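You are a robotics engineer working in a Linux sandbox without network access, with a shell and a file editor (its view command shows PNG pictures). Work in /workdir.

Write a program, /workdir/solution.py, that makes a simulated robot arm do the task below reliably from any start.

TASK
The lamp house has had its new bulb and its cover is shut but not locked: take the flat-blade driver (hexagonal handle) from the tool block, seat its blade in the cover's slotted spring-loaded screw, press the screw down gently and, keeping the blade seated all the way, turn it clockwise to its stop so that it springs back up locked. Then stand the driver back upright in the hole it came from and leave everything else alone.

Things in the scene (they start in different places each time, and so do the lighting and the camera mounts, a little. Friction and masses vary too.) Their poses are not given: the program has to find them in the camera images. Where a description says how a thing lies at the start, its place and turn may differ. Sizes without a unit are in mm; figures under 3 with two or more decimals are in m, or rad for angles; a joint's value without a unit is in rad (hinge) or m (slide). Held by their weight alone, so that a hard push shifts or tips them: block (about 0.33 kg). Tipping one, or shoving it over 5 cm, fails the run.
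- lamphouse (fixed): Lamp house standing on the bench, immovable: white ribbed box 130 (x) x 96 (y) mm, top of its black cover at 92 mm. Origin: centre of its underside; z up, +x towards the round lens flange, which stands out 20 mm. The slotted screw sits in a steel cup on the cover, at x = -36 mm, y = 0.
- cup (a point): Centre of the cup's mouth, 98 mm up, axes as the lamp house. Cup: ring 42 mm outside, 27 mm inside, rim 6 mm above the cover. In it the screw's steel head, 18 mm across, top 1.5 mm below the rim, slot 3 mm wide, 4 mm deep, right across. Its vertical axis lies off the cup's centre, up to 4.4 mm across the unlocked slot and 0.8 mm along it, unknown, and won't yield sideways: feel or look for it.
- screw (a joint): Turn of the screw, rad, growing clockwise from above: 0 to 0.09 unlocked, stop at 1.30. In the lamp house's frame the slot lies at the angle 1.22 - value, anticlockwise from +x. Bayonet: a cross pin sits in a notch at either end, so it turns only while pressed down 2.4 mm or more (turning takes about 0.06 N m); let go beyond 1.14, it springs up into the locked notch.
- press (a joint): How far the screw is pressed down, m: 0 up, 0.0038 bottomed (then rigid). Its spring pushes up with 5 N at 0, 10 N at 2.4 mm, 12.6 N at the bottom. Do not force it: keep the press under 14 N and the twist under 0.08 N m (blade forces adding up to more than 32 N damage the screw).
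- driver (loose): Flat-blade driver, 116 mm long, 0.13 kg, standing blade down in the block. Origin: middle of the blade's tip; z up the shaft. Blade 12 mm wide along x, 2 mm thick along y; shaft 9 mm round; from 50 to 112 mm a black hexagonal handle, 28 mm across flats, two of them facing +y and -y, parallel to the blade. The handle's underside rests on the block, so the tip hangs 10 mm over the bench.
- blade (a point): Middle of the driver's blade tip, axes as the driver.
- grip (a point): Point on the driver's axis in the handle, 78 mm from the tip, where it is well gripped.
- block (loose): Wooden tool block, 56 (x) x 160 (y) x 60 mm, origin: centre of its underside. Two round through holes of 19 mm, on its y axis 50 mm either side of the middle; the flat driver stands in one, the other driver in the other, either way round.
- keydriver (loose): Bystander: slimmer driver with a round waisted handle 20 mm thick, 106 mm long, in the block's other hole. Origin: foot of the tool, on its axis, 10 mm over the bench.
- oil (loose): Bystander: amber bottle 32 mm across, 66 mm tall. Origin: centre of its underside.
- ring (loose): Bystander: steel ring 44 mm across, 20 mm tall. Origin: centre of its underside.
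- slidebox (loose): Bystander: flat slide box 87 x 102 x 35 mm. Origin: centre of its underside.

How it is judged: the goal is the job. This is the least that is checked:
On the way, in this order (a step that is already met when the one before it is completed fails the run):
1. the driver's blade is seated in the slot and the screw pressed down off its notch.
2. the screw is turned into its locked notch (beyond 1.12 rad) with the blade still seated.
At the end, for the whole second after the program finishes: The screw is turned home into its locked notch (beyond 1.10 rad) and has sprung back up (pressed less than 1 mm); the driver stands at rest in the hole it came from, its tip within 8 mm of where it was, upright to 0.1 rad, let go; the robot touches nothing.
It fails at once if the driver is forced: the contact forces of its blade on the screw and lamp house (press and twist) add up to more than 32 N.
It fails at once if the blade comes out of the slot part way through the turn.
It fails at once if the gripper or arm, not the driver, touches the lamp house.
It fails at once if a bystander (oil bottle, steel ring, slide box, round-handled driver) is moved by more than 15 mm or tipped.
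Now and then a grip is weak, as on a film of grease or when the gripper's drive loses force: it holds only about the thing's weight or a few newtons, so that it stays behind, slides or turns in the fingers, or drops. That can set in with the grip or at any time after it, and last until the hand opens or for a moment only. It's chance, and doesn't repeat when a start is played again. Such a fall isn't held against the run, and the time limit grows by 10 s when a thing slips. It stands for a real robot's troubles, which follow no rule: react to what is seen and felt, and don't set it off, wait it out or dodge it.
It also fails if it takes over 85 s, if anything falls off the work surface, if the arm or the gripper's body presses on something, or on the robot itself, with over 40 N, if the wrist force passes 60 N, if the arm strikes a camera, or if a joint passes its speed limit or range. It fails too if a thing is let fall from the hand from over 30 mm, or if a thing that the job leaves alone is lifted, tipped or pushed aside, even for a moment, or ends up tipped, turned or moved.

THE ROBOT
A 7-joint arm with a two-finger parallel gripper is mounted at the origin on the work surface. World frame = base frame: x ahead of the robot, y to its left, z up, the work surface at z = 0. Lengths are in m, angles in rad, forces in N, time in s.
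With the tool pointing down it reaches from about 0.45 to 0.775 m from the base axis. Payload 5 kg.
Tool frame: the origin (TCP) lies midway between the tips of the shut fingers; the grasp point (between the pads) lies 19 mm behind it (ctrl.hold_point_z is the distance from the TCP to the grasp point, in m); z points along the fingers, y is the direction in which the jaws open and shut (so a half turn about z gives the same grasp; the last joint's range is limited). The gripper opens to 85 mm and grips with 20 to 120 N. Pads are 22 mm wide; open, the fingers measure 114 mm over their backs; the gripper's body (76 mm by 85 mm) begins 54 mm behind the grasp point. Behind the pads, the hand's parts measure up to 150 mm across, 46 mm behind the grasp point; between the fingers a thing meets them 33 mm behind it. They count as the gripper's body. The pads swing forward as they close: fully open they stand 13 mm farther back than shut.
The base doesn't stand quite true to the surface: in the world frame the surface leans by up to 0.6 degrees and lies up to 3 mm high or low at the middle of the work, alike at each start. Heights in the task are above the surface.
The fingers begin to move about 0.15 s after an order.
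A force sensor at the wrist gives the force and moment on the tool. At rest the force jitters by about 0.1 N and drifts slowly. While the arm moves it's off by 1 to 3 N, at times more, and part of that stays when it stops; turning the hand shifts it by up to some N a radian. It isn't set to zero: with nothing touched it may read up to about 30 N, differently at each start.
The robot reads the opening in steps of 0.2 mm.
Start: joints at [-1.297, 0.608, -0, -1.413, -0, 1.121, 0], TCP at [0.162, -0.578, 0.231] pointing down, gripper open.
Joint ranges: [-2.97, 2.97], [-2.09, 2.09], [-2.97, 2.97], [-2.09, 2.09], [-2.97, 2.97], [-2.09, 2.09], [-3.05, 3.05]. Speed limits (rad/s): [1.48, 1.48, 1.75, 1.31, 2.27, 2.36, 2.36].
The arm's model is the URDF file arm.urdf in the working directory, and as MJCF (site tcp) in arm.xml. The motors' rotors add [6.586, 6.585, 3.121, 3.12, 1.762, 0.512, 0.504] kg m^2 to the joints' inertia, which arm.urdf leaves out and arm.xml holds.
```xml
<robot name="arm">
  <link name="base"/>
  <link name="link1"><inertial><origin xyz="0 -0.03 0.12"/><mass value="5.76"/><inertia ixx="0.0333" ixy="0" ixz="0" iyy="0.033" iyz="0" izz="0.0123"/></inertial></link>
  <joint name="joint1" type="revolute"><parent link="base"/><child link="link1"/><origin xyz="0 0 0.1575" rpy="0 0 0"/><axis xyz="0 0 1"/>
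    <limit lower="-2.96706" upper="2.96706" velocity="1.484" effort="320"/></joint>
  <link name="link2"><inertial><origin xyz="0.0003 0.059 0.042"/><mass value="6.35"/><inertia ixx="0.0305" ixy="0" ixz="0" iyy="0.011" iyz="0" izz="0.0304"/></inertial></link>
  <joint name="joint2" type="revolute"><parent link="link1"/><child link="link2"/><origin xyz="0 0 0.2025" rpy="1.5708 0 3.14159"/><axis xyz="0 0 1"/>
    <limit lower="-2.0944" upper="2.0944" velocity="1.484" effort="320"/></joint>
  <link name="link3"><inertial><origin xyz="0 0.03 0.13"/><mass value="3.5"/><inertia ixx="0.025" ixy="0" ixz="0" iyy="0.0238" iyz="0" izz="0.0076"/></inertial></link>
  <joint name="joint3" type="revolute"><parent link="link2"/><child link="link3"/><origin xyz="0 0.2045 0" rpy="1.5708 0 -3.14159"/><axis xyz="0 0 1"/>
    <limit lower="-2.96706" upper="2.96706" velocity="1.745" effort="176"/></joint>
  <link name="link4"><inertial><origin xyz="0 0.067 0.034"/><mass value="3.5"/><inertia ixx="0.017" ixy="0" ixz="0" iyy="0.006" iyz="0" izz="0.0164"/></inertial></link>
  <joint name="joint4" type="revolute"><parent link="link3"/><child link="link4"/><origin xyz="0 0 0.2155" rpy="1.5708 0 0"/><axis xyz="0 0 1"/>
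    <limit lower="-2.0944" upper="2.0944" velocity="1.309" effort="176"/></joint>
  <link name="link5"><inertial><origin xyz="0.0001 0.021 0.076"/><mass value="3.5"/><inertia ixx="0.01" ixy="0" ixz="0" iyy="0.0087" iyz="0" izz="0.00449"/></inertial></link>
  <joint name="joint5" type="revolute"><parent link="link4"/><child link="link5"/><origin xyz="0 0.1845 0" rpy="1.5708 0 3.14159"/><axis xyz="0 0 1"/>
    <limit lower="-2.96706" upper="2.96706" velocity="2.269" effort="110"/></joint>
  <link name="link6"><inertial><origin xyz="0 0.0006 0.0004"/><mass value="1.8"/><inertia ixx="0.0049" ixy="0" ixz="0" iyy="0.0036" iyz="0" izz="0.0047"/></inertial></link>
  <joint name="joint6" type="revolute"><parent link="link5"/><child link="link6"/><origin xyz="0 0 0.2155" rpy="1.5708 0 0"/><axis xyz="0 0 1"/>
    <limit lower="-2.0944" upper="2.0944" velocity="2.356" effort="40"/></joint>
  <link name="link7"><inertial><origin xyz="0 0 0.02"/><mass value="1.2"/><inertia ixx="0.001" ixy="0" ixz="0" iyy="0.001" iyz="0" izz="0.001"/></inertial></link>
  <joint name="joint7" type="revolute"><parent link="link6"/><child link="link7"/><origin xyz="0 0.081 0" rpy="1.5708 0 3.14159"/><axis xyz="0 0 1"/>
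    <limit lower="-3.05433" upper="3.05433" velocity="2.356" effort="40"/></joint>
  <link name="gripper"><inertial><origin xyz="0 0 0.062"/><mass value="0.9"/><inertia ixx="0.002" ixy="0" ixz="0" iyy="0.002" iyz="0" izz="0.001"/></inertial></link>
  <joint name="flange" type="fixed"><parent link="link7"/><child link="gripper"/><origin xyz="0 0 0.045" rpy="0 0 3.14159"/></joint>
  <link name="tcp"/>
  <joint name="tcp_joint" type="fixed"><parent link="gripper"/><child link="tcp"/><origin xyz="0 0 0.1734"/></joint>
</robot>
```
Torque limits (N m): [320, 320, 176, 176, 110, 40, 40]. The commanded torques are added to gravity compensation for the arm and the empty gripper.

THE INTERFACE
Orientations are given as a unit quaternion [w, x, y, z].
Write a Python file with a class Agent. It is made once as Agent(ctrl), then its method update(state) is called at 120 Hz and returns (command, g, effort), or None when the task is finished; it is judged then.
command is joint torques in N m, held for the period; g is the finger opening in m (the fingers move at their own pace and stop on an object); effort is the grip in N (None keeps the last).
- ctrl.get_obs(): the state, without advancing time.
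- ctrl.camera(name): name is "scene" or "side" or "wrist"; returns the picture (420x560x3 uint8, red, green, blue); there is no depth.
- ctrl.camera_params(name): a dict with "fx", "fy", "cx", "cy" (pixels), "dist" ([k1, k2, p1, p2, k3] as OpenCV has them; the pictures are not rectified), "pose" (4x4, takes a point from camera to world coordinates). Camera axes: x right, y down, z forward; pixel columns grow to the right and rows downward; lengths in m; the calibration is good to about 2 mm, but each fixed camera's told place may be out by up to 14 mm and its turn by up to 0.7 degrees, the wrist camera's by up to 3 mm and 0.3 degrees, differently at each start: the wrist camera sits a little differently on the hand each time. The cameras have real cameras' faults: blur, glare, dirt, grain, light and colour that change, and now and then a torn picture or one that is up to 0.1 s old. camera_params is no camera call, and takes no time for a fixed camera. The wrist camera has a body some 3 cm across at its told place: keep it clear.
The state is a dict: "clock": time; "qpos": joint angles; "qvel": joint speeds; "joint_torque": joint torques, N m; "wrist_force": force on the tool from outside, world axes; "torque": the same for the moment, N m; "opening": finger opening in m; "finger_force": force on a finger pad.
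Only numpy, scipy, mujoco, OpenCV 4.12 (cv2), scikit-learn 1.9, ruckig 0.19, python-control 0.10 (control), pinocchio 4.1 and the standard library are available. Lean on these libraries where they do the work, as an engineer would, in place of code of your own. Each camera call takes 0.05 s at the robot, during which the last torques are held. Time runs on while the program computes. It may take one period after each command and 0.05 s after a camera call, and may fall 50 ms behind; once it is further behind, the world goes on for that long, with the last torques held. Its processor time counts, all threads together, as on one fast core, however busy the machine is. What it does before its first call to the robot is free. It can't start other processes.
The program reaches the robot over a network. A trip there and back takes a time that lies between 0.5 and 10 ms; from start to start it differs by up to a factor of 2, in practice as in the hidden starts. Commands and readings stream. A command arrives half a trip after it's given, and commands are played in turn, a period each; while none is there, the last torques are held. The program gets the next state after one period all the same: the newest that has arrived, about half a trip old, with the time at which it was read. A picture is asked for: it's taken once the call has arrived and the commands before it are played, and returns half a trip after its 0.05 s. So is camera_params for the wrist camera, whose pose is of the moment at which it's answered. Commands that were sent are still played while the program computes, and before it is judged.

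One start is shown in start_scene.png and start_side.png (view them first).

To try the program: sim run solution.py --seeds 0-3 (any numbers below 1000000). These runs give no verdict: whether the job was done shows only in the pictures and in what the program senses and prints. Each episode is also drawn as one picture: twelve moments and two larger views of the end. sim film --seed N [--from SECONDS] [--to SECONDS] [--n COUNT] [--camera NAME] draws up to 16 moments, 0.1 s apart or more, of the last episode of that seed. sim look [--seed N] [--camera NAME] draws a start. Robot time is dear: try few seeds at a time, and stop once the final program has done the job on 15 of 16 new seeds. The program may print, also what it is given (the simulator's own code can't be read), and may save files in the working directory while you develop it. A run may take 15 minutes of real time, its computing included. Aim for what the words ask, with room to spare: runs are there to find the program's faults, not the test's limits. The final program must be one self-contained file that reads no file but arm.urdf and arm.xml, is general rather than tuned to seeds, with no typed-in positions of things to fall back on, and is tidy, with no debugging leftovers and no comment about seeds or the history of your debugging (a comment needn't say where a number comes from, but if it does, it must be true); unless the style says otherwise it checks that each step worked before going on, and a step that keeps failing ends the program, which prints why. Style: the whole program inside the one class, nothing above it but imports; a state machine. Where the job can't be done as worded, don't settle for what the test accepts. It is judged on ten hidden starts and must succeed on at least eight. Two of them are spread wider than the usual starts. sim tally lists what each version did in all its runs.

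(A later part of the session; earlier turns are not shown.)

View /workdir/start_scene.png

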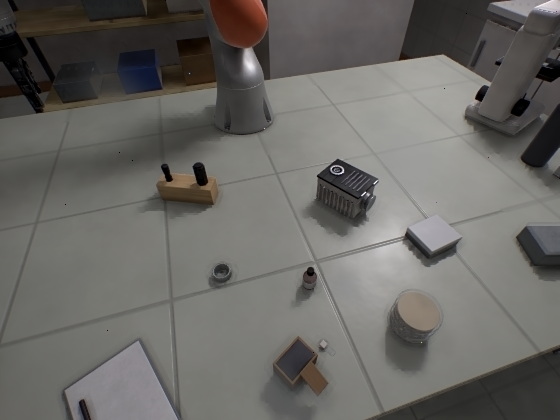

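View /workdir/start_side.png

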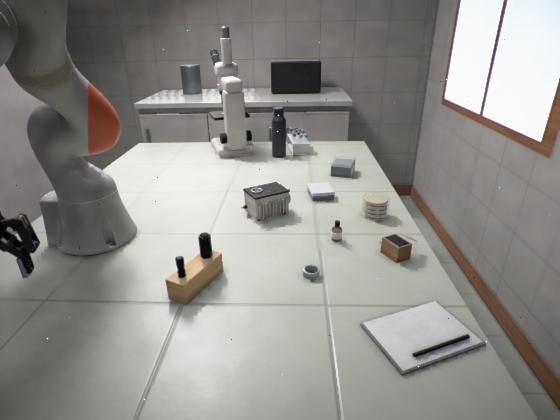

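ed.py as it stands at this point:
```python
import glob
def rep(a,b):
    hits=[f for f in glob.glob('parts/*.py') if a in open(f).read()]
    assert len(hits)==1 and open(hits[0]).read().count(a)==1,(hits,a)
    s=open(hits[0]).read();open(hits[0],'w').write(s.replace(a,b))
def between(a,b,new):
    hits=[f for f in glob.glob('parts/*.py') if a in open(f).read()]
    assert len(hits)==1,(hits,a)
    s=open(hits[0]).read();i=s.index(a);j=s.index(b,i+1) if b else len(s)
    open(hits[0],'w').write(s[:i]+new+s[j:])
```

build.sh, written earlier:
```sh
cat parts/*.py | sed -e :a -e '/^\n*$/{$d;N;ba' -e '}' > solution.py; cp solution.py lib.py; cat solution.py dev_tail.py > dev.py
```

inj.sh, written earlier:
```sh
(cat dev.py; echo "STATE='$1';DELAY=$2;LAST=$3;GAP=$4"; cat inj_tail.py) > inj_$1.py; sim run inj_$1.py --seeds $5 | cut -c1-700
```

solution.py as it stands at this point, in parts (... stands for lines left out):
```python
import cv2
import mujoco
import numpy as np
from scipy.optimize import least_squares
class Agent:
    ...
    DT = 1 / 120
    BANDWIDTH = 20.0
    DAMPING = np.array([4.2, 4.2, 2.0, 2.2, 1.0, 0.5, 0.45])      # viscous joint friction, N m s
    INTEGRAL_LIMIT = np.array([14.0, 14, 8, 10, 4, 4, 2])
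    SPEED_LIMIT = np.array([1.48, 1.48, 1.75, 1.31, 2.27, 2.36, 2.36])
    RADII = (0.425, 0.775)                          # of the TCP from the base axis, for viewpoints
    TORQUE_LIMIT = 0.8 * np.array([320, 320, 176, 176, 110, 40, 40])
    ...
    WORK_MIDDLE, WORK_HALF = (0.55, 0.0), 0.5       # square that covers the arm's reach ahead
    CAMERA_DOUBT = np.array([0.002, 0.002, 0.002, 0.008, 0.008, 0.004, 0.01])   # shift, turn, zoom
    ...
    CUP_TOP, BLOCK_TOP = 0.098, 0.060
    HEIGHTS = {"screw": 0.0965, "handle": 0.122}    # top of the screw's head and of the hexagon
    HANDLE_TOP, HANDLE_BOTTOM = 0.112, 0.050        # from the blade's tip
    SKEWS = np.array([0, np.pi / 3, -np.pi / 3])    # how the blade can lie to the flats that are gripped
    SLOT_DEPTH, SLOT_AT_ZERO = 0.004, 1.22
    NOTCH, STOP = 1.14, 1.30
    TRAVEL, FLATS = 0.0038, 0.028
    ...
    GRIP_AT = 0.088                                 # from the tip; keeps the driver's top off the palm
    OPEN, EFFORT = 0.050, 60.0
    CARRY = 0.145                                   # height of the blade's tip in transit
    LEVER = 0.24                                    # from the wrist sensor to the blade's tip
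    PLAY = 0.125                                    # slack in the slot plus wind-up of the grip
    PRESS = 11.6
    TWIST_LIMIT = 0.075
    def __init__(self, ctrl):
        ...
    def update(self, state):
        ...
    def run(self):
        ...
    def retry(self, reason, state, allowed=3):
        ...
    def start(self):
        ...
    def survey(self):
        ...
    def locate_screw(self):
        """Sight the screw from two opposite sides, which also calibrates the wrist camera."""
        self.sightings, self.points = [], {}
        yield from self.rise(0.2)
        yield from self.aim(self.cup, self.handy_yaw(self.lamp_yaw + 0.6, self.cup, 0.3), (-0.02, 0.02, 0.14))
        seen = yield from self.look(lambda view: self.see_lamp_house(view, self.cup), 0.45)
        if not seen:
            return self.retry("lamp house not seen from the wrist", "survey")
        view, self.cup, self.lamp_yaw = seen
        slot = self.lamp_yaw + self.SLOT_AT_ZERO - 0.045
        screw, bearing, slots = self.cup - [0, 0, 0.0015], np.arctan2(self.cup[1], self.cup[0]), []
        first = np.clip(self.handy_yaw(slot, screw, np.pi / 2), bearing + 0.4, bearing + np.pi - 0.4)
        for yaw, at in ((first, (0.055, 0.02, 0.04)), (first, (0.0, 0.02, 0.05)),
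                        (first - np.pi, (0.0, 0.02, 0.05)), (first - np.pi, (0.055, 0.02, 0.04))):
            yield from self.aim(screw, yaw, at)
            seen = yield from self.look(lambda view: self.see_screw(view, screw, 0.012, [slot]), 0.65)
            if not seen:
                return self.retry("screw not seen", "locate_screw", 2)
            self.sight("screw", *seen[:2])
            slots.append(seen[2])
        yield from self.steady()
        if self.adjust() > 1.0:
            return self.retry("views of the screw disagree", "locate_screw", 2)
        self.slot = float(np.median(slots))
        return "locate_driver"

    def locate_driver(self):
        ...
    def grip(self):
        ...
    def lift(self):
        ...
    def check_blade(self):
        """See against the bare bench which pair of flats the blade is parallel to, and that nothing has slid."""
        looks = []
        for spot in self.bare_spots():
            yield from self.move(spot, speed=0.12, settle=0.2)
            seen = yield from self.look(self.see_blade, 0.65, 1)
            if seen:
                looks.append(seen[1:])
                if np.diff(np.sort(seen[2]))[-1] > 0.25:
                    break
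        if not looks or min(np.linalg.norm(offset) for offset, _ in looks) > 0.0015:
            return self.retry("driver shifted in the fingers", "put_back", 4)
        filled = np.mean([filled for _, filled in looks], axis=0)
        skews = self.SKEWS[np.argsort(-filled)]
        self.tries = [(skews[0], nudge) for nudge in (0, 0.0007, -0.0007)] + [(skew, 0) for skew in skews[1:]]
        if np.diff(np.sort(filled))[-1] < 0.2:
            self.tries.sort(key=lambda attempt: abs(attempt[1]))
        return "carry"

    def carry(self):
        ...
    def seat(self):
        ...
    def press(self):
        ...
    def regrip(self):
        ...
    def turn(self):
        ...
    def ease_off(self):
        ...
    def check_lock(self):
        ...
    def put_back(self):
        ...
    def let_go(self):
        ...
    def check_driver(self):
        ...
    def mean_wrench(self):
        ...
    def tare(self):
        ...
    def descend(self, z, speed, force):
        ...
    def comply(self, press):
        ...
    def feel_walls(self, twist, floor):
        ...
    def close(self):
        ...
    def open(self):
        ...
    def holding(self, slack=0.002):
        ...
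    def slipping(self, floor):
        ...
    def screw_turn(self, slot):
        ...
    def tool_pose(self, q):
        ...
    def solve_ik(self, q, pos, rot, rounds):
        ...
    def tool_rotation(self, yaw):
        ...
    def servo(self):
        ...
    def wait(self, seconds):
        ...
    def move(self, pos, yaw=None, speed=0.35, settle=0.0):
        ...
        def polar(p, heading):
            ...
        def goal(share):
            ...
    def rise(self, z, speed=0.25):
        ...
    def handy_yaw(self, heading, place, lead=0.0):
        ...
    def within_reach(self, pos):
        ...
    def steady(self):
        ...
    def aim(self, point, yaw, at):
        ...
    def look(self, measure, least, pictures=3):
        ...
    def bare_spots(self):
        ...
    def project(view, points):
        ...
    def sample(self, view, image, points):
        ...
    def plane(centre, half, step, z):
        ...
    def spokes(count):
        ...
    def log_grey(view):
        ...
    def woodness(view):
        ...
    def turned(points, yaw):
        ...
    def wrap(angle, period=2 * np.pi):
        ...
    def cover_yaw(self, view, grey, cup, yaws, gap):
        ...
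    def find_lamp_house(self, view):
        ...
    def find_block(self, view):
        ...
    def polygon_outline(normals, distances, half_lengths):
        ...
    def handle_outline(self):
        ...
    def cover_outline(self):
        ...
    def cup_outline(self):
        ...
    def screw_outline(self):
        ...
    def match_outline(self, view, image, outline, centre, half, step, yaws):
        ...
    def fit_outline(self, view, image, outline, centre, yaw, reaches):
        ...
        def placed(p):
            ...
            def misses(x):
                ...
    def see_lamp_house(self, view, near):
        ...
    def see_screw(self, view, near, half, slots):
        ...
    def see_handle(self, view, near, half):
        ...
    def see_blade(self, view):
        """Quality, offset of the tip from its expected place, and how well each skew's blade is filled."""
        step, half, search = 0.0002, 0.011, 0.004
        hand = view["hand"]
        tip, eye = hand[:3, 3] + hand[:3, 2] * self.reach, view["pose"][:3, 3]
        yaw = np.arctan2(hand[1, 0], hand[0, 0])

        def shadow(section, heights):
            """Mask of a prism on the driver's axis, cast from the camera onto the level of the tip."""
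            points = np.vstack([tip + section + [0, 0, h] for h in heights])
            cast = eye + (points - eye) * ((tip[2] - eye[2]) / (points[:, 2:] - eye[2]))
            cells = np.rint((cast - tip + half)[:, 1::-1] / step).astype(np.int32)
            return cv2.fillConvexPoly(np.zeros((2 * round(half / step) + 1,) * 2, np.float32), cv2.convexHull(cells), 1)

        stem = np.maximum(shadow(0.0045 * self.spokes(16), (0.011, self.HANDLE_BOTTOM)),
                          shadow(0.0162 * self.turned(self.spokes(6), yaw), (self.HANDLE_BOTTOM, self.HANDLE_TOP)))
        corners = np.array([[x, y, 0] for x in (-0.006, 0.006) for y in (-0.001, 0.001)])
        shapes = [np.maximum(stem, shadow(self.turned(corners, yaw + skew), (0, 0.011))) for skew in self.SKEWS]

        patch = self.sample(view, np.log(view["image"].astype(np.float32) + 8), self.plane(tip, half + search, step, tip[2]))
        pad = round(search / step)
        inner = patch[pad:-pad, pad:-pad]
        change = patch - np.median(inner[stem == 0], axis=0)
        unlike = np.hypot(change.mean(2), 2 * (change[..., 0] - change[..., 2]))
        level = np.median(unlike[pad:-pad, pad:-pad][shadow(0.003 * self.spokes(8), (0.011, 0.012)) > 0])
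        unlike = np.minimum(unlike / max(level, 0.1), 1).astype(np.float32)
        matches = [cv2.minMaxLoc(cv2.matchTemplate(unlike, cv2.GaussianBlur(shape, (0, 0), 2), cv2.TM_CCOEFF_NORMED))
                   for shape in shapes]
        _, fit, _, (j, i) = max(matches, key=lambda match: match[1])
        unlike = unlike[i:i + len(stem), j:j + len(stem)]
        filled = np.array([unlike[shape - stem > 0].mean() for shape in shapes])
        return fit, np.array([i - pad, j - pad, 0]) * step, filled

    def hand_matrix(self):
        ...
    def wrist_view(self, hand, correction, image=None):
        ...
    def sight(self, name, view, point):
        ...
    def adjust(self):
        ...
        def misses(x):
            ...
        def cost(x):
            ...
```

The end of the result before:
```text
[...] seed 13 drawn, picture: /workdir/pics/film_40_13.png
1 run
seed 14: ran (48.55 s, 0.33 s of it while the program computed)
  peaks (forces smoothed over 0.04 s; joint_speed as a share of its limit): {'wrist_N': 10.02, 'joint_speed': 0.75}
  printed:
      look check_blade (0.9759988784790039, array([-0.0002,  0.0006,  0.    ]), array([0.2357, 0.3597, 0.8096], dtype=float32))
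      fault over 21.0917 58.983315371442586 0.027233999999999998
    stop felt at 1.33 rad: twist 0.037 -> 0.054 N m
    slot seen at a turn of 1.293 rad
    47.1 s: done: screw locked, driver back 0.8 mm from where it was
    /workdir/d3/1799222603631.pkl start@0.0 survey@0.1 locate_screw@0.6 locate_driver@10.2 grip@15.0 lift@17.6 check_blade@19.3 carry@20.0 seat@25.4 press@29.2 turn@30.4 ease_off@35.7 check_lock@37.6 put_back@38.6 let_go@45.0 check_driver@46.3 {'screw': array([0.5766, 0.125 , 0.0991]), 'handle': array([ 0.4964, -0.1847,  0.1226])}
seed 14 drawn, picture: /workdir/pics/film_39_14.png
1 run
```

```bash
cd /workdir; rm d3/*; cat dev.py > inj_miss.py; cat >> inj_miss.py <<'E'

Dev=Agent
class Agent(Dev):
    def check_blade(s):
        r=yield from super().check_blade()
        k=s.tries[0][0];s.tries=[(k,0.002),(k+np.pi/3,0)]+s.tries
        return r
E
(sim run inj_miss.py --seeds 17 > o1 & sh inj.sh check_blade 0.1 0.05 0.030 11 > o2 & sh inj.sh lift 0.3 99 0.030 13 > o3 & sh inj.sh carry 1 0.05 0.030 14 > o4; wait); cat o1 o2 o3 o4 | cut -c1-700
```

```text
seed 17: ran (68.18 s, 0.41 s of it while the program computed)
  peaks (forces smoothed over 0.04 s; joint_speed as a share of its limit): {'wrist_N': 10.35, 'joint_speed': 0.75}
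  printed:
      look check_blade (0.9885265827178955, array([0.    , 0.0006, 0.    ]), array([0.8387, 0.2614, 0.2015], dtype=float32))
    30.8 s: blade not in the slot; next: carry
    42.3 s: blade not in the slot; next: carry
    stop felt at 1.32 rad: twist 0.040 -> 0.058 N m
    slot seen at a turn of 1.286 rad
    66.6 s: done: screw locked, driver back 0.4 mm from where it was
    /workdir/d3/1799222682877.pkl start@0.0 survey@0.1 locate_screw@0.6 locate_driver@10.1 grip@15.3 lift@17.8 check_blade@19.5 carry@20.3 seat@24.5 carry@30.8 seat@36.0 carry@42.3 seat@45.3 press@49.7 turn@50.9 ease_off@56.3 check_lock@58.2 put_back@59.1 let_go@64.5 check_driver@65.9 {'screw': array([0.5655, 0.117 , 0.0998]), 'handle': array([ 0.527 , -0.2585,  0.1221])}
seed 17 drawn, picture: /workdir/pics/film_43_17.png
1 run
seed 11: ran (60.52 s, 0.4 s of it while the program computed)
  peaks (forces smoothed over 0.04 s; joint_speed as a share of its limit): {'wrist_N': 18.42, 'joint_speed': 0.75}
  printed:
      fault over 19.675 58.975397665053606 0.027233999999999998
      look check_blade (0.9101853966712952, array([ 0.0028, -0.004 ,  0.    ]), array([0.4287, 0.155 , 0.162 ], dtype=float32))
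    20.3 s: driver shifted in the fingers; next: put_back
      look check_blade (0.9875141382217407, array([0.0002, 0.0002, 0.    ]), array([0.8206, 0.2388, 0.1766], dtype=float32))
    stop felt at 1.31 rad: twist 0.038 -> 0.057 N m
    slot seen at a turn of 1.287 rad
    59.0 s: done: screw locked, driver back 0.4 mm from where it was
    /workdir/d3/1799222682922.pkl start@0.0 survey@0.1 locate_screw@0.6 locate_driver@10.2 grip@15.3 lift@17.8 check_blade@19.5 put_back@20.3 let_go@23.4 locate_driver@24.7 grip@27.9 lift@30.4 check_blade@32.1 carry@32.9 seat@37.5 press@41.9 turn@43.0 ease_off@48.4 check_lock@50.3 put_back@51.3 let_go@56.9 check_driver@58.2 {'screw': array([0.5007, 0.1669, 0.099 ]), 'handle': array([ 0.5465, -0.263 ,  0.1212])}
seed 11 drawn, picture: /workdir/pics/film_46_11.png
1 run
seed 13: ran (62.53 s, 0.36 s of it while the program computed)
  peaks (forces smoothed over 0.04 s; joint_speed as a share of its limit): {'wrist_N': 10.22, 'joint_speed': 0.75}
  printed:
      look check_blade (0.31244751811027527, array([-0.004,  0.004,  0.   ]), array([0.0716, 0.0621, 0.0553], dtype=float32))
      look check_blade (0.4837619960308075, array([-0.004 ,  0.0002,  0.    ]), array([0.1   , 0.1176, 0.1137], dtype=float32))
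      look check_blade (0.5036338567733765, array([-0.004, -0.004,  0.   ]), array([0.122 , 0.1977, 0.1797], dtype=float32))
    21.7 s: driver shifted in the fingers; next: put_back
      fault over 26.1417 0.0 0.030081999999999998
      look check_blade (0.9896371364593506, array([0.    , 0.0002, 0.    ]), array([0.8432, 0.2501, 0.1929], dtype=float32))
    stop felt at 1.28 rad: twist 0.035 -> 0.052 N m
    slot seen at a turn of 1.286 rad
    61.0 s: done: screw locked, driver back 0.5 mm from where it was
    /workdir/d3/1799222682876.pkl start@0.0 survey@0.1 locate_screw@0.6 locate_driver@10.3 grip@15.1 lift@17.6 check_blade@19.3 put_back@21.7 let_go@26.1 locate_driver@27.5 grip@30.9 lift@33.4 check_blade@35.1 carry@35.9 seat@40.3 press@44.2 turn@45.4 ease_off@50.2 check_lock@52.1 put_back@53.0 let_go@58.9 check_driver@60.3 {'screw': array([0.5735, 0.2019, 0.1   ]), 'handle': array([ 0.4998, -0.2342,  0.1227])}
seed 13 drawn, picture: /workdir/pics/film_45_13.png
1 run
seed 14: ran (47.78 s, 0.34 s of it while the program computed)
  peaks (forces smoothed over 0.04 s; joint_speed as a share of its limit): {'wrist_N': 10.18, 'joint_speed': 0.75}
  printed:
      look check_blade (0.9759988784790039, array([-0.0002,  0.0006,  0.    ]), array([0.2357, 0.3597, 0.8096], dtype=float32))
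      fault over 21.0833 58.983008516952395 0.027233999999999998
    stop felt at 1.33 rad: twist 0.036 -> 0.054 N m
    slot seen at a turn of 1.292 rad
    46.3 s: done: screw locked, driver back 0.7 mm from where it was
    /workdir/d3/1799222682910.pkl start@0.0 survey@0.1 locate_screw@0.6 locate_driver@10.2 grip@15.0 lift@17.6 check_blade@19.3 carry@20.0 seat@25.4 press@28.6 turn@29.6 ease_off@35.0 check_lock@36.9 put_back@37.9 let_go@44.3 check_driver@45.6 {'screw': array([0.5766, 0.125 , 0.0991]), 'handle': array([ 0.4964, -0.1847,  0.1226])}
seed 14 drawn, picture: /workdir/pics/film_44_14.png
1 run
```

```bash
cd /workdir; python - <<'E'
from ed import *
rep("""        if not looks or min(np.linalg.norm(offset) for offset, _ in looks) > 0.0015:
""","""        allowed = 0.0015 + 0.001 * self.failures.get("driver shifted in the fingers", 0)
        if not looks or min(np.linalg.norm(offset) for offset, _ in looks) > allowed:
""")
rep("""        if not seen:
            return self.retry("driver not seen in the block", "locate_driver", 2)
        self.sight("handle", *seen[:2])
        handle, yaws""","""        if not seen:
            block = yield from self.look(self.find_block, 0.4, 1)
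            if block:
                _, self.block, self.block_yaw = block
            return self.retry("driver not seen in the block", "locate_driver", 2)
        self.sight("handle", *seen[:2])
        handle, yaws""")
rep("""        filled = np.mean([filled for _, filled in looks], axis=0)
""","""        # The (skew, sideways nudge) pairs to try at the slot; the skews come first if the pictures leave doubt.
        filled = np.mean([filled for _, filled in looks], axis=0)
""")
rep("""        patch = self.sample(view, np.log(view["image"].astype(np.float32) + 8), self.plane(tip, half + search, step, tip[2]))
""","""        colours = np.log(view["image"].astype(np.float32) + 8)
        patch = self.sample(view, colours, self.plane(tip, half + search, step, tip[2]))
""")
E
sh build.sh; python - <<'E'
from lib import *
import pickle,glob
A=Agent.__new__(Agent)
for f in sorted(glob.glob('d3/*')):
    log,V=pickle.load(open(f,'rb'));v=[v for v in V if v['tag']=='locate_driver'][0];print(A.find_block(v),v['r'][1])
E
cat solution.py; awk 'length>120' solution.py
```

```text
(0.7444496154785156, array([ 0.534, -0.2  ,  0.06 ]), -0.7707963267948958) [ 0.50030627 -0.23486781  0.122     ]
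(0.7265148162841797, array([ 0.53 , -0.208,  0.06 ]), -0.07079632679489523) [ 0.52673108 -0.25861553  0.122     ]
(0.6696689128875732, array([ 0.494, -0.132,  0.06 ]), 0.029203673205104863) [ 0.49641265 -0.18469443  0.122     ]
(0.7837613224983215, array([ 0.582, -0.224,  0.06 ]), -0.7707963267948958) [ 0.54797985 -0.26347777  0.122     ]
import cv2
import mujoco
import numpy as np
from scipy.optimize import least_squares


class Agent:
    """Locks the lamp house's bayonet screw with the flat driver and stands the driver back.

    A state machine: each state is a generator that yields once per control period and returns the
    name of the next state. States set the goal pose and the finger order; servo() makes the torques.
    """

    # Control
    DT = 1 / 120
    BANDWIDTH = 20.0
    DAMPING = np.array([4.2, 4.2, 2.0, 2.2, 1.0, 0.5, 0.45])      # viscous joint friction, N m s
    INTEGRAL_LIMIT = np.array([14.0, 14, 8, 10, 4, 4, 2])
    SPEED_LIMIT = np.array([1.48, 1.48, 1.75, 1.31, 2.27, 2.36, 2.36])
    RADII = (0.425, 0.775)                          # of the TCP from the base axis, for viewpoints
    TORQUE_LIMIT = 0.8 * np.array([320, 320, 176, 176, 110, 40, 40])

    # Seeing
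    WORK_MIDDLE, WORK_HALF = (0.55, 0.0), 0.5       # square that covers the arm's reach ahead
    CAMERA_DOUBT = np.array([0.002, 0.002, 0.002, 0.008, 0.008, 0.004, 0.01])   # shift, turn, zoom

    # The things
    CUP_TOP, BLOCK_TOP = 0.098, 0.060
    HEIGHTS = {"screw": 0.0965, "handle": 0.122}    # top of the screw's head and of the hexagon
    HANDLE_TOP, HANDLE_BOTTOM = 0.112, 0.050        # from the blade's tip
    SKEWS = np.array([0, np.pi / 3, -np.pi / 3])    # how the blade can lie to the flats that are gripped
    SLOT_DEPTH, SLOT_AT_ZERO = 0.004, 1.22
    NOTCH, STOP = 1.14, 1.30
    TRAVEL, FLATS = 0.0038, 0.028

    # Handling
    GRIP_AT = 0.088                                 # from the tip; keeps the driver's top off the palm
    OPEN, EFFORT = 0.050, 60.0
    CARRY = 0.145                                   # height of the blade's tip in transit
    LEVER = 0.24                                    # from the wrist sensor to the blade's tip
    PLAY = 0.125                                    # slack in the slot plus wind-up of the grip
    PRESS = 11.6
    TWIST_LIMIT = 0.075

    def __init__(self, ctrl):
        self.ctrl = ctrl
        self.model = mujoco.MjModel.from_xml_path("arm.xml")
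        self.model.opt.gravity[:] = 0               # the robot compensates gravity itself
        self.data = mujoco.MjData(self.model)
        self.states = {state.__name__: state for state in (
            self.start, self.survey, self.locate_screw, self.locate_driver, self.grip, self.lift, self.check_blade,
            self.carry, self.seat, self.press, self.regrip, self.turn, self.ease_off, self.check_lock,
            self.put_back, self.let_go, self.check_driver)}
        self.machine = self.run()
        self.failures = {}
        self.opening, self.effort = 0.085, self.EFFORT
        self.integral, self.v_ref, self.coast = np.zeros(7), np.zeros(7), False
        self.load, self.bias = np.zeros(6), np.zeros((3, 6))
        self.correction, self.sightings, self.points = np.zeros(7), [], {}
        self.yaw, self.locked = 0.0, False

    def update(self, state):
        self.state, self.q = state, np.array(state["qpos"])
        self.wrench = np.r_[state["wrist_force"], state["torque"]]
        self.load += 0.25 * (self.wrench - np.polyval(self.bias, self.yaw) - self.load)
        if not next(self.machine, False):
            return None
        torque = self.servo()
        if self.coast:
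            torque, self.coast = self.integral.copy(), False
        return torque, self.opening, self.effort

    def run(self):
        name = "start"
        while name in self.states:
            state = self.states[name]()
            try:
                while True:
                    next(state)
                    yield True
            except StopIteration as end:
                name = end.value
        print(f"{self.state['clock']:.1f} s: {name}")
        self.coast = True
        yield True

    def retry(self, reason, state, allowed=3):
        """The state that deals with a failed step, or the end if that step keeps failing."""
        self.failures[reason] = self.failures.get(reason, 0) + 1
        if self.failures[reason] > allowed:
            return f"gave up: {reason}"
        print(f"{self.state['clock']:.1f} s: {reason}; next: {state}")
        return state

    # ------------------------------------------------------------------ states

    def start(self):
        self.pos, rot = self.tool_pose(self.q)
        self.yaw = np.arctan2(rot[1, 0], rot[0, 0])
        self.q_ref = self.solve_ik(self.q, self.pos, self.tool_rotation(self.yaw), 4)
        self.lens = self.ctrl.camera_params("wrist")
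        self.mount = np.linalg.inv(self.hand_matrix()) @ self.lens["pose"]
        yield from self.wait(0.1)
        return "survey"

    def survey(self):
        """Rough places of the lamp house and the block from the fixed cameras."""
        lamps, blocks = [], []
        for name in ("scene", "side"):
            yield from self.steady()
            view = dict(self.ctrl.camera_params(name), image=self.ctrl.camera(name))
            lamps.append(self.find_lamp_house(view))
            yield from self.wait(0.15)
            yield from self.steady()
            blocks.append(self.find_block(view))
            yield from self.wait(0.15)
            if lamps[0][0] > 1.0 and blocks[0][0] > 0.6:
                break
        lamp_score, self.cup, self.lamp_yaw = max(lamps, key=lambda found: found[0])
        block_score, self.block, self.block_yaw = max(blocks, key=lambda found: found[0])
        if lamp_score < 0.5 or block_score < 0.2:
            return self.retry("lamp house or block not seen", "survey")
        return "locate_screw"

    def locate_screw(self):
        """Sight the screw from two opposite sides, which also calibrates the wrist camera."""
        self.sightings, self.points = [], {}
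        yield from self.rise(0.2)
        yield from self.aim(self.cup, self.handy_yaw(self.lamp_yaw + 0.6, self.cup, 0.3), (-0.02, 0.02, 0.14))
        seen = yield from self.look(lambda view: self.see_lamp_house(view, self.cup), 0.45)
        if not seen:
            return self.retry("lamp house not seen from the wrist", "survey")
        view, self.cup, self.lamp_yaw = seen
        slot = self.lamp_yaw + self.SLOT_AT_ZERO - 0.045
        screw, bearing, slots = self.cup - [0, 0, 0.0015], np.arctan2(self.cup[1], self.cup[0]), []
        first = np.clip(self.handy_yaw(slot, screw, np.pi / 2), bearing + 0.4, bearing + np.pi - 0.4)
        for yaw, at in ((first, (0.055, 0.02, 0.04)), (first, (0.0, 0.02, 0.05)),
                        (first - np.pi, (0.0, 0.02, 0.05)), (first - np.pi, (0.055, 0.02, 0.04))):
            yield from self.aim(screw, yaw, at)
            seen = yield from self.look(lambda view: self.see_screw(view, screw, 0.012, [slot]), 0.65)
            if not seen:
                return self.retry("screw not seen", "locate_screw", 2)
            self.sight("screw", *seen[:2])
            slots.append(seen[2])
        yield from self.steady()
        if self.adjust() > 1.0:
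            return self.retry("views of the screw disagree", "locate_screw", 2)
        self.slot = float(np.median(slots))
        return "locate_driver"

    def locate_driver(self):
        """Tell the two drivers apart, then measure the hexagon's place and turn."""
        self.sightings = [s for s in self.sightings if s[0] != "handle"]
        self.points.pop("handle", None)
        yield from self.rise(0.2)
        guess = self.handy_yaw(self.block_yaw, self.block)
        yield from self.aim(self.block, guess, (0.0, 0.02, 0.19))
        holes = [self.block + self.turned([0, y, 0.062], self.block_yaw) for y in (-0.05, 0.05)]
        seen = yield from self.look(lambda view: max((self.see_handle(view, hole, 0.035) for hole in holes),
                                                     key=lambda found: found[0]), 0.55)
        if not seen:
            block = yield from self.look(self.find_block, 0.4, 1)
            if block:
                _, self.block, self.block_yaw = block
            return self.retry("driver not seen in the block", "locate_driver", 2)
        self.sight("handle", *seen[:2])
        handle, yaws = seen[1], [guess + self.wrap(seen[2] - guess, np.pi / 3)]
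        for at in ((0.06, 0.02, 0.05), (0.0, 0.02, 0.05)):
            yield from self.aim(handle, yaws[0], at)
            seen = yield from self.look(lambda view: self.see_handle(view, handle, 0.008), 0.55)
            if not seen:
                return self.retry("driver not seen in the block", "locate_driver", 2)
            self.sight("handle", *seen[:2])
            yaws.append(yaws[0] + self.wrap(seen[2] - yaws[0], np.pi / 3))
        yield from self.steady()
        if self.adjust() > 1.5:
            return self.retry("views of the driver disagree", "locate_driver", 2)
        self.hole_yaw = float(np.median(yaws))
        self.home = self.points["handle"] - [0, 0, self.HANDLE_TOP]      # the blade's tip in the block
        return "grip"

    def grip(self):
        self.reach = self.GRIP_AT - self.ctrl.hold_point_z       # from the TCP down to the blade's tip
        self.tip = np.zeros(3)                                  # the tip's offset from the hand's axis
        self.opening = self.OPEN
        place = self.home + [0, 0, self.reach]
        yield from self.move(place + [0, 0, 0.06], self.hole_yaw, settle=0.15)
        yield from self.tare()
        if (yield from self.descend(place[2], 0.06, 6.0)):
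            return self.retry("fingers blocked on the way to the handle", "locate_driver", 2)
        yield from self.close()
        if not self.holding():
            yield from self.open()
            return self.retry("handle not gripped by its flats", "locate_driver")
        return "lift"

    def lift(self):
        """Draw the driver out of the block."""
        yield from self.move(np.r_[self.pos[:2], self.CARRY + self.reach], speed=0.09, settle=0.2)
        if not self.holding(0.004):
            yield from self.open()
            return self.retry("driver stayed behind", "locate_driver", 4)
        return "check_blade"

    def check_blade(self):
        """See against the bare bench which pair of flats the blade is parallel to, and that nothing has slid."""
        looks = []
        for spot in self.bare_spots():
            yield from self.move(spot, speed=0.12, settle=0.2)
            seen = yield from self.look(self.see_blade, 0.65, 1)
            if seen:
                looks.append(seen[1:])
                if np.diff(np.sort(seen[2]))[-1] > 0.25:
                    break
        allowed = 0.0015 + 0.001 * self.failures.get("driver shifted in the fingers", 0)
        if not looks or min(np.linalg.norm(offset) for offset, _ in looks) > allowed:
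            return self.retry("driver shifted in the fingers", "put_back", 4)
        # The (skew, sideways nudge) pairs to try at the slot; the skews come first if the pictures leave doubt.
        filled = np.mean([filled for _, filled in looks], axis=0)
        skews = self.SKEWS[np.argsort(-filled)]
        self.tries = [(skews[0], nudge) for nudge in (0, 0.0007, -0.0007)] + [(skew, 0) for skew in skews[1:]]
        if np.diff(np.sort(filled))[-1] < 0.2:
            self.tries.sort(key=lambda attempt: abs(attempt[1]))
        return "carry"

    def carry(self):
        """Go above the screw and note how the force sensor's zero moves over the coming turn."""
        screw = self.points["screw"]
        yield from self.rise(self.CARRY + self.reach, 0.1)
        yaws, zeros = self.handy_yaw(self.slot - self.tries[0][0], screw, 0.7) + np.array([-1.4, -0.7, 0.0]), []
        for yaw in yaws:
            yield from self.move(np.r_[screw[:2], self.CARRY + self.reach], yaw, speed=0.2, settle=0.1)
            zeros.append((yield from self.mean_wrench()))
        self.bias = np.polyfit(yaws, zeros, 2)
        if not self.holding():
            return self.retry("grip lost on the way", "put_back")
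        return "seat"

    def seat(self):
        """Lower the blade into the slot and prove it by feeling the slot's walls."""
        skew, nudge = self.tries[0]
        screw = self.points["screw"]
        yaw = self.handy_yaw(self.slot - skew, screw, 0.7)
        bottom = screw[2] - self.SLOT_DEPTH + self.reach
        self.turn_zero = yaw + self.screw_turn(self.slot) - self.PLAY
        yield from self.move(np.r_[(screw + self.turned([0, nudge, 0], self.slot))[:2], self.pos[2]], yaw)
        yield from self.tare()
        if not (yield from self.descend(bottom + 0.008, 0.025, 3.0)):
            yield from self.descend(bottom - 0.003, 0.007, 2.0)
        if not (yield from self.feel_walls(0.025 if self.pos[2] < bottom + 0.003 else 0.045, bottom - 0.008)):
            yield from self.move(self.pos + [0, 0, 0.014], speed=0.02)
            if not self.holding():
                return self.retry("grip lost at the screw", "put_back")
            self.tries.append(self.tries.pop(0))
            return self.retry("blade not in the slot", "seat" if self.tries[0][0] == skew else "carry", 5)
        return "press"

    def press(self):
        """Press the screw off its notch, within the travel that its spring has."""
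        floor = self.pos[2] - self.TRAVEL - 0.0015
        for _ in range(round(4 / self.DT)):
            self.comply(self.PRESS)
            yield
            if self.slipping(floor):
                return self.retry("driver slid in the fingers", "regrip", 5)
            if self.load[2] > self.PRESS - 0.4:
                return "turn"
        return self.retry("screw not pressed down", "regrip", 2)

    def regrip(self):
        """Unload the screw and take a fresh grip, too quickly for the driver to topple out of the slot."""
        across = (self.state["opening"] - self.width) / self.FLATS + 1
        prised = np.pi / 6 - np.arccos(min(across * np.cos(np.pi / 6), 1))
        yield from self.move(self.pos, self.yaw + max(prised, 0) + 0.06)
        for _ in range(round(2 / self.DT)):
            if self.load[2] < 2.5:
                break
            self.comply(0.0)
            yield
        self.opening = self.FLATS + (0.012 if self.failures.get("driver slid in the fingers", 0) > 1 else 0.007)
        yield from self.wait(0.12)
        yield from self.close()
        if not self.holding():
            return self.retry("driver fell out of the hand", "let_go", 2)
        return "press"

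    def turn(self):
        """Turn clockwise about the screw under a steady press, creeping up to the stop until the twist rises."""
        screw, floor = self.points["screw"], self.pos[2] - 0.0018
< truncated lines 294-559 >
...------------------------------------------------------------------ camera geometry
    # A view is the dict of camera_params with the picture added as "image".

    @staticmethod
    def project(view, points):
        """Pixels (..., 2) at which world points (..., 3) appear."""
        pose, (k1, k2, p1, p2, k3) = view["pose"], view["dist"]
        c = (points - pose[:3, 3]) @ pose[:3, :3]
        depth = np.maximum(c[..., 2], 1e-3)
        x, y = c[..., 0] / depth, c[..., 1] / depth
        r2 = np.minimum(x * x + y * y, 1.5)
        gain = 1 + r2 * (k1 + r2 * (k2 + r2 * k3))
        u = x * gain + 2 * p1 * x * y + p2 * (r2 + 2 * x * x)
        v = y * gain + 2 * p2 * x * y + p1 * (r2 + 2 * y * y)
        return np.stack([u * view["fx"] + view["cx"], v * view["fy"] + view["cy"]], -1)

    def sample(self, view, image, points):
        """Values of an image of this view at world points (rows, columns, 3)."""
        pixels = self.project(view, points).astype(np.float32)
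        return cv2.remap(image, pixels, None, cv2.INTER_LINEAR, borderMode=cv2.BORDER_REPLICATE)

    @staticmethod
    def plane(centre, half, step, z):
        """Square grid of world points at height z; rows run along x, columns along y."""
        ticks = np.arange(-round(half / step), round(half / step) + 1) * step
        x, y = np.meshgrid(centre[0] + ticks, centre[1] + ticks, indexing="ij")
        return np.stack([x, y, np.full_like(x, z)], -1)

    @staticmethod
    def spokes(count):
        """Level unit vectors evenly spread round a circle."""
        angles = np.arange(count) * 2 * np.pi / count
        return np.c_[np.cos(angles), np.sin(angles), np.zeros(count)]

    @staticmethod
    def log_grey(view):
        return np.log(view["image"].astype(np.float32).mean(2) + 8)

    @staticmethod
    def woodness(view):
        """0 to 1: how much more orange than the bench each pixel is."""
        rgb = np.log(cv2.GaussianBlur(view["image"].astype(np.float32), (0, 0), 0.8) + 8)
        warm = rgb[..., 0] - rgb[..., 2]
        return np.clip((warm - np.median(warm[::4, ::4]) - 0.10) / 0.2, 0, 1)

    @staticmethod
    def turned(points, yaw):
        """Points (..., 3) turned about z."""
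        c, s = np.cos(yaw), np.sin(yaw)
        return np.asarray(points) @ np.array([[c, s, 0], [-s, c, 0], [0, 0, 1]])

    @staticmethod
    def wrap(angle, period=2 * np.pi):
        return (angle + period / 2) % period - period / 2

    # ------------------------------------------------------------------ finding things from afar

    def cover_yaw(self, view, grey, cup, yaws, gap):
        """Score and yaw of the best dark cover rectangle round a cup centre."""
        t = np.linspace(-0.9, 0.9, 16)
        sides = []
        for shift in (-gap, gap):
            a, b = 0.067 + shift + 0 * t, 0.050 + shift + 0 * t
            sides.append([np.c_[a, 0.048 * t], np.c_[-a, 0.048 * t], np.c_[0.065 * t, b], np.c_[0.065 * t, -b]])
        flat = np.reshape(sides, (-1, 2))
        local = np.c_[flat + [0.036, 0], np.full(len(flat), -0.006)]
        points = np.array([cup + self.turned(local, yaw) for yaw in yaws])
        values = self.sample(view, grey, points).reshape(len(yaws), 2, 4, -1)
        contrast = np.tanh(3 * (values[:, 1] - values[:, 0])).mean(2)
        score = contrast.mean(1)
        return float(score.max()), float(yaws[score.argmax()])

    def find_lamp_house(self, view):
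        """Score, cup centre and yaw: the bright ring that best sits in a dark rectangle."""
        step, grey = 0.002, self.log_grey(view)
        grid = self.plane(self.WORK_MIDDLE, self.WORK_HALF, step, self.CUP_TOP)
        radius = np.linalg.norm(self.plane((0, 0), 0.03, step, 0), axis=2)
        ring, outside = abs(radius - 0.017) < 0.003, abs(radius - 0.026) < 0.003
        kernel = (ring / ring.sum() - outside / outside.sum()).astype(np.float32)
        response = cv2.filter2D(self.sample(view, grey, grid), -1, kernel)
        reach = np.linalg.norm(grid[..., :2], axis=2)
        peaks = (response == cv2.dilate(response, np.ones((11, 11)))) & (reach > 0.3) & (reach < 0.85)
        found = []
        for i in np.argsort(-response[peaks])[:10]:
            cup = grid[peaks][i]
            score, yaw = self.cover_yaw(view, grey, cup, np.arange(-np.pi, np.pi, 0.05), 0.005)
            inner, rim, outer = self.sample(view, grey, cup + np.multiply.outer([0.010, 0.017, 0.026], self.spokes(24)))
            found.append((score + 2 * float(np.clip(rim - np.maximum(inner, outer), -0.5, 0.5).mean()), cup, yaw))
        return max(found, key=lambda f: f[0])

    def find_block(self, view):
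        """Score, centre of the top and yaw (up to a half turn) of the best block-shaped piece of wood."""
        step, wood = 0.004, self.woodness(view)
        grid = self.plane(self.WORK_MIDDLE, self.WORK_HALF, step, self.BLOCK_TOP)
        hull = np.minimum(self.sample(view, wood, grid), self.sample(view, wood, grid * [1, 1, 0]))
        reach = np.linalg.norm(grid[..., :2], axis=2)
        hull *= (reach > 0.3) & (reach < 0.87)
        patch, best = self.plane((0, 0), 0.1, step, 0), (-1.0,)
        for yaw in np.arange(-np.pi / 2, np.pi / 2, 0.1):
            beyond = (abs(self.turned(patch, -yaw)[..., :2]) - [0.028, 0.080]).max(2)
            inside, outside = beyond < 0, (beyond > 0.004) & (beyond < 0.016)
            response = cv2.filter2D(hull, -1, (inside / inside.sum() - outside / outside.sum()).astype(np.float32))
            at = np.unravel_index(response.argmax(), response.shape)
            if response[at] > best[0]:
                best = (float(response[at]), grid[at], float(yaw))
        return best

    # ------------------------------------------------------------------ measuring things from close by
    # An outline is (points, directions towards the brighter side), level, in the thing's own frame.

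    @staticmethod
    def polygon_outline(normals, distances, half_lengths):
        """Outline of a dark polygon, given for each side by its normal, distance and half length."""
        points = [n * d + np.outer(np.linspace(-0.8, 0.8, 12) * h, [-n[1], n[0], 0])
                  for n, d, h in zip(normals, distances, half_lengths)]
        return np.vstack(points), np.repeat(normals, 12, axis=0)

    def handle_outline(self):
        return self.polygon_outline(self.turned(self.spokes(6), np.pi / 2), [0.014] * 6, [0.0081] * 6)

    def cover_outline(self):
        return self.polygon_outline(self.spokes(4), [0.065, 0.048] * 2, [0.048, 0.065] * 2)

    def cup_outline(self):
        spokes = self.spokes(32)
        return np.vstack([spokes * 0.0135, spokes * 0.021]), np.vstack([spokes, -spokes])

    def screw_outline(self):
        spokes = self.spokes(36)
        spokes = spokes[abs(spokes[:, 1]) > 0.3]
        slot, across = self.polygon_outline(self.spokes(4)[1::2], [0.0015] * 2, [0.009] * 2)
        return np.vstack([spokes * 0.009, slot]), np.vstack([-spokes, across])

    def match_outline(self, view, image, outline, centre, half, step, yaws):
        """Score, place and yaw with the most contrast across an outline, within half of centre."""
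        points, bright = outline
        margin = int(np.linalg.norm(points, axis=1).max() / step) + 4
        grid = self.plane(centre, half + margin * step, step, centre[2])
        patch = cv2.GaussianBlur(self.sample(view, image, grid), (0, 0), 1.0)
        slope_x, slope_y = np.gradient(patch)
        size, best = len(grid) - 2 * margin, (-np.inf,)
        for yaw in yaws:
            score = np.zeros((size, size), np.float32)
            cells = np.rint(self.turned(points, yaw) / step).astype(int) + margin
            for (i, j, _), (x, y, _) in zip(cells, self.turned(bright, yaw).astype(np.float32)):
                window = np.s_[i:i + size, j:j + size]
                score += np.clip(x * slope_x[window] + y * slope_y[window], -0.08, 0.08)
            i, j = np.unravel_index(score.argmax(), score.shape)
            best = max(best, (float(score[i, j]) / (0.08 * len(points)), grid[i + margin, j + margin], yaw),
                       key=lambda b: b[0])
        return best

    def fit_outline(self, view, image, outline, centre, yaw, reaches):
        """Snap an outline to the picture's edges: the share of it that fits, its place and yaw."""
        points, bright = outline

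        def placed(p):
            return self.turned(points, p[2]) * p[3] + [p[0], p[1], centre[2]]

        p = np.array([centre[0], centre[1], yaw, 1.0])
        pixel = np.linalg.norm(centre - view["pose"][:3, 3]) / view["fx"]
        for reach in reaches:
            offsets, normals = np.arange(-reach, reach, pixel / 4), self.turned(bright, p[2])
            profiles = self.sample(view, image, placed(p)[:, None] + offsets[:, None] * normals[:, None])
            slope = np.gradient(cv2.GaussianBlur(profiles, (15, 1), 3), axis=1)
            edges = placed(p) + offsets[slope.argmax(1), None] * normals
            weight = np.clip(slope.max(1) / max(np.median(slope.max(1)), 1e-6), 0, 1)

            def misses(x):
                return ((placed(x) - edges) * normals).sum(1) / pixel

            p = least_squares(lambda x: np.r_[misses(x) * weight, (x[3] - 1) * 20, x[2] - yaw], p, loss="cauchy",
                              f_scale=max(0.7, 0.15 * reach / pixel), x_scale=[pixel, pixel, 0.02, 0.02],
                              max_nfev=12).x
        return float(np.mean((abs(misses(p)) < 1.5) & (weight > 0.2))), np.r_[p[:2], centre[2]], p[2]

    def see_lamp_house(self, view, near):
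        """Quality, cup centre and yaw of the lamp house in a wrist view."""
        grey = self.log_grey(view)
        score, cup, _ = self.match_outline(view, grey, self.cup_outline(), near, 0.05, 0.001, [0.0])
        _, yaw = self.cover_yaw(view, grey, cup, np.arange(-np.pi, np.pi, 0.03), 0.005)
        middle = cup + self.turned([0.036, 0, -0.006], yaw)
        share, _, yaw = self.fit_outline(view, grey, self.cover_outline(), middle, yaw, (0.008, 0.004, 0.002))
        return min(score, share), cup, yaw

    def see_screw(self, view, near, half, slots):
        """Quality, centre of the screw's head and heading of its slot, which is near one of slots."""
        grey, outline = self.log_grey(view), self.screw_outline()
        _, centre, slot = self.match_outline(view, grey, outline, near, half, 0.0004, slots)
        return self.fit_outline(view, np.exp(grey), outline, centre, slot, (0.0013, 0.001))

    def see_handle(self, view, near, half):
        """Quality, centre of the hexagon's top and yaw (up to sixth turns) of the driver."""
        rgb = np.log(view["image"].astype(np.float32) + 8)
        image, outline = 1.5 * rgb[..., 0] - 0.5 * rgb[..., 2], self.handle_outline()
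        score, centre, yaw = self.match_outline(view, image, outline, near, half, 0.001, np.arange(8) * np.pi / 24)
        share, centre, yaw = self.fit_outline(view, image, outline, centre, yaw, (0.0025, 0.0015))
        return score * share, centre, yaw

    def see_blade(self, view):
        """Quality, offset of the tip from its expected place, and how well each skew's blade is filled."""
        step, half, search = 0.0002, 0.011, 0.004
        hand = view["hand"]
        tip, eye = hand[:3, 3] + hand[:3, 2] * self.reach, view["pose"][:3, 3]
        yaw = np.arctan2(hand[1, 0], hand[0, 0])

        def shadow(section, heights):
            """Mask of a prism on the driver's axis, cast from the camera onto the level of the tip."""
            points = np.vstack([tip + section + [0, 0, h] for h in heights])
            cast = eye + (points - eye) * ((tip[2] - eye[2]) / (points[:, 2:] - eye[2]))
            cells = np.rint((cast - tip + half)[:, 1::-1] / step).astype(np.int32)
            return cv2.fillConvexPoly(np.zeros((2 * round(half / step) + 1,) * 2, np.float32), cv2.convexHull(cells), 1)

        stem = np.maximum(shadow(0.0045 * self.spokes(16), (0.011, self.HANDLE_BOTTOM)),
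                          shadow(0.0162 * self.turned(self.spokes(6), yaw), (self.HANDLE_BOTTOM, self.HANDLE_TOP)))
        corners = np.array([[x, y, 0] for x in (-0.006, 0.006) for y in (-0.001, 0.001)])
        shapes = [np.maximum(stem, shadow(self.turned(corners, yaw + skew), (0, 0.011))) for skew in self.SKEWS]

        colours = np.log(view["image"].astype(np.float32) + 8)
        patch = self.sample(view, colours, self.plane(tip, half + search, step, tip[2]))
        pad = round(search / step)
        inner = patch[pad:-pad, pad:-pad]
        change = patch - np.median(inner[stem == 0], axis=0)
        unlike = np.hypot(change.mean(2), 2 * (change[..., 0] - change[..., 2]))
        level = np.median(unlike[pad:-pad, pad:-pad][shadow(0.003 * self.spokes(8), (0.011, 0.012)) > 0])
        unlike = np.minimum(unlike / max(level, 0.1), 1).astype(np.float32)
        matches = [cv2.minMaxLoc(cv2.matchTemplate(unlike, cv2.GaussianBlur(shape, (0, 0), 2), cv2.TM_CCOEFF_NORMED))
                   for shape in shapes]
        _, fit, _, (j, i) = max(matches, key=lambda match: match[1])
        unlike = unlike[i:i + len(stem), j:j + len(stem)]
        filled = np.array([unlike[shape - stem > 0].mean() for shape in shapes])
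        return fit, np.array([i - pad, j - pad, 0]) * step, filled

    def hand_matrix(self):
        pose = np.eye(4)
        pose[:3, 3], pose[:3, :3] = self.tool_pose(self.q)
        return pose

    def wrist_view(self, hand, correction, image=None):
        """The wrist camera's view at a hand pose; correction is its shift, turn and zoom."""
        offset, zoom = np.eye(4), 1 + correction[6]
        offset[:3, 3], offset[:3, :3] = correction[:3], cv2.Rodrigues(correction[3:6])[0]
        return dict(self.lens, fx=self.lens["fx"] * zoom, fy=self.lens["fy"] * zoom,
                    pose=hand @ self.mount @ offset, hand=hand, image=image)

    def sight(self, name, view, point):
        """Note where in a wrist view a named point was seen."""
        self.sightings.append((name, view["hand"], self.project(view, point)))
        self.points.setdefault(name, point)

    def adjust(self):
        """Bundle adjustment of the sighted points and the wrist camera; returns the largest miss in pixels."""
        names = list(self.points)
        heights = np.array([self.HEIGHTS[name] for name in names])

        def misses(x):
            points = dict(zip(names, x[7:].reshape(-1, 3)))
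            return np.array([self.project(self.wrist_view(hand, x[:7]), points[name]) - pixel
                             for name, hand, pixel in self.sightings])

        def cost(x):
            return np.r_[misses(x).ravel() / 0.4, x[:7] / self.CAMERA_DOUBT, (x[9::3] - heights) / 0.004]

        x = np.r_[self.correction, np.ravel(list(self.points.values()))]
        x = least_squares(cost, x, loss="soft_l1", f_scale=2.0, x_scale=0.002, max_nfev=15).x
        self.correction, self.points = x[:7], dict(zip(names, x[7:].reshape(-1, 3)))
        return np.linalg.norm(misses(x), axis=1).max()
```

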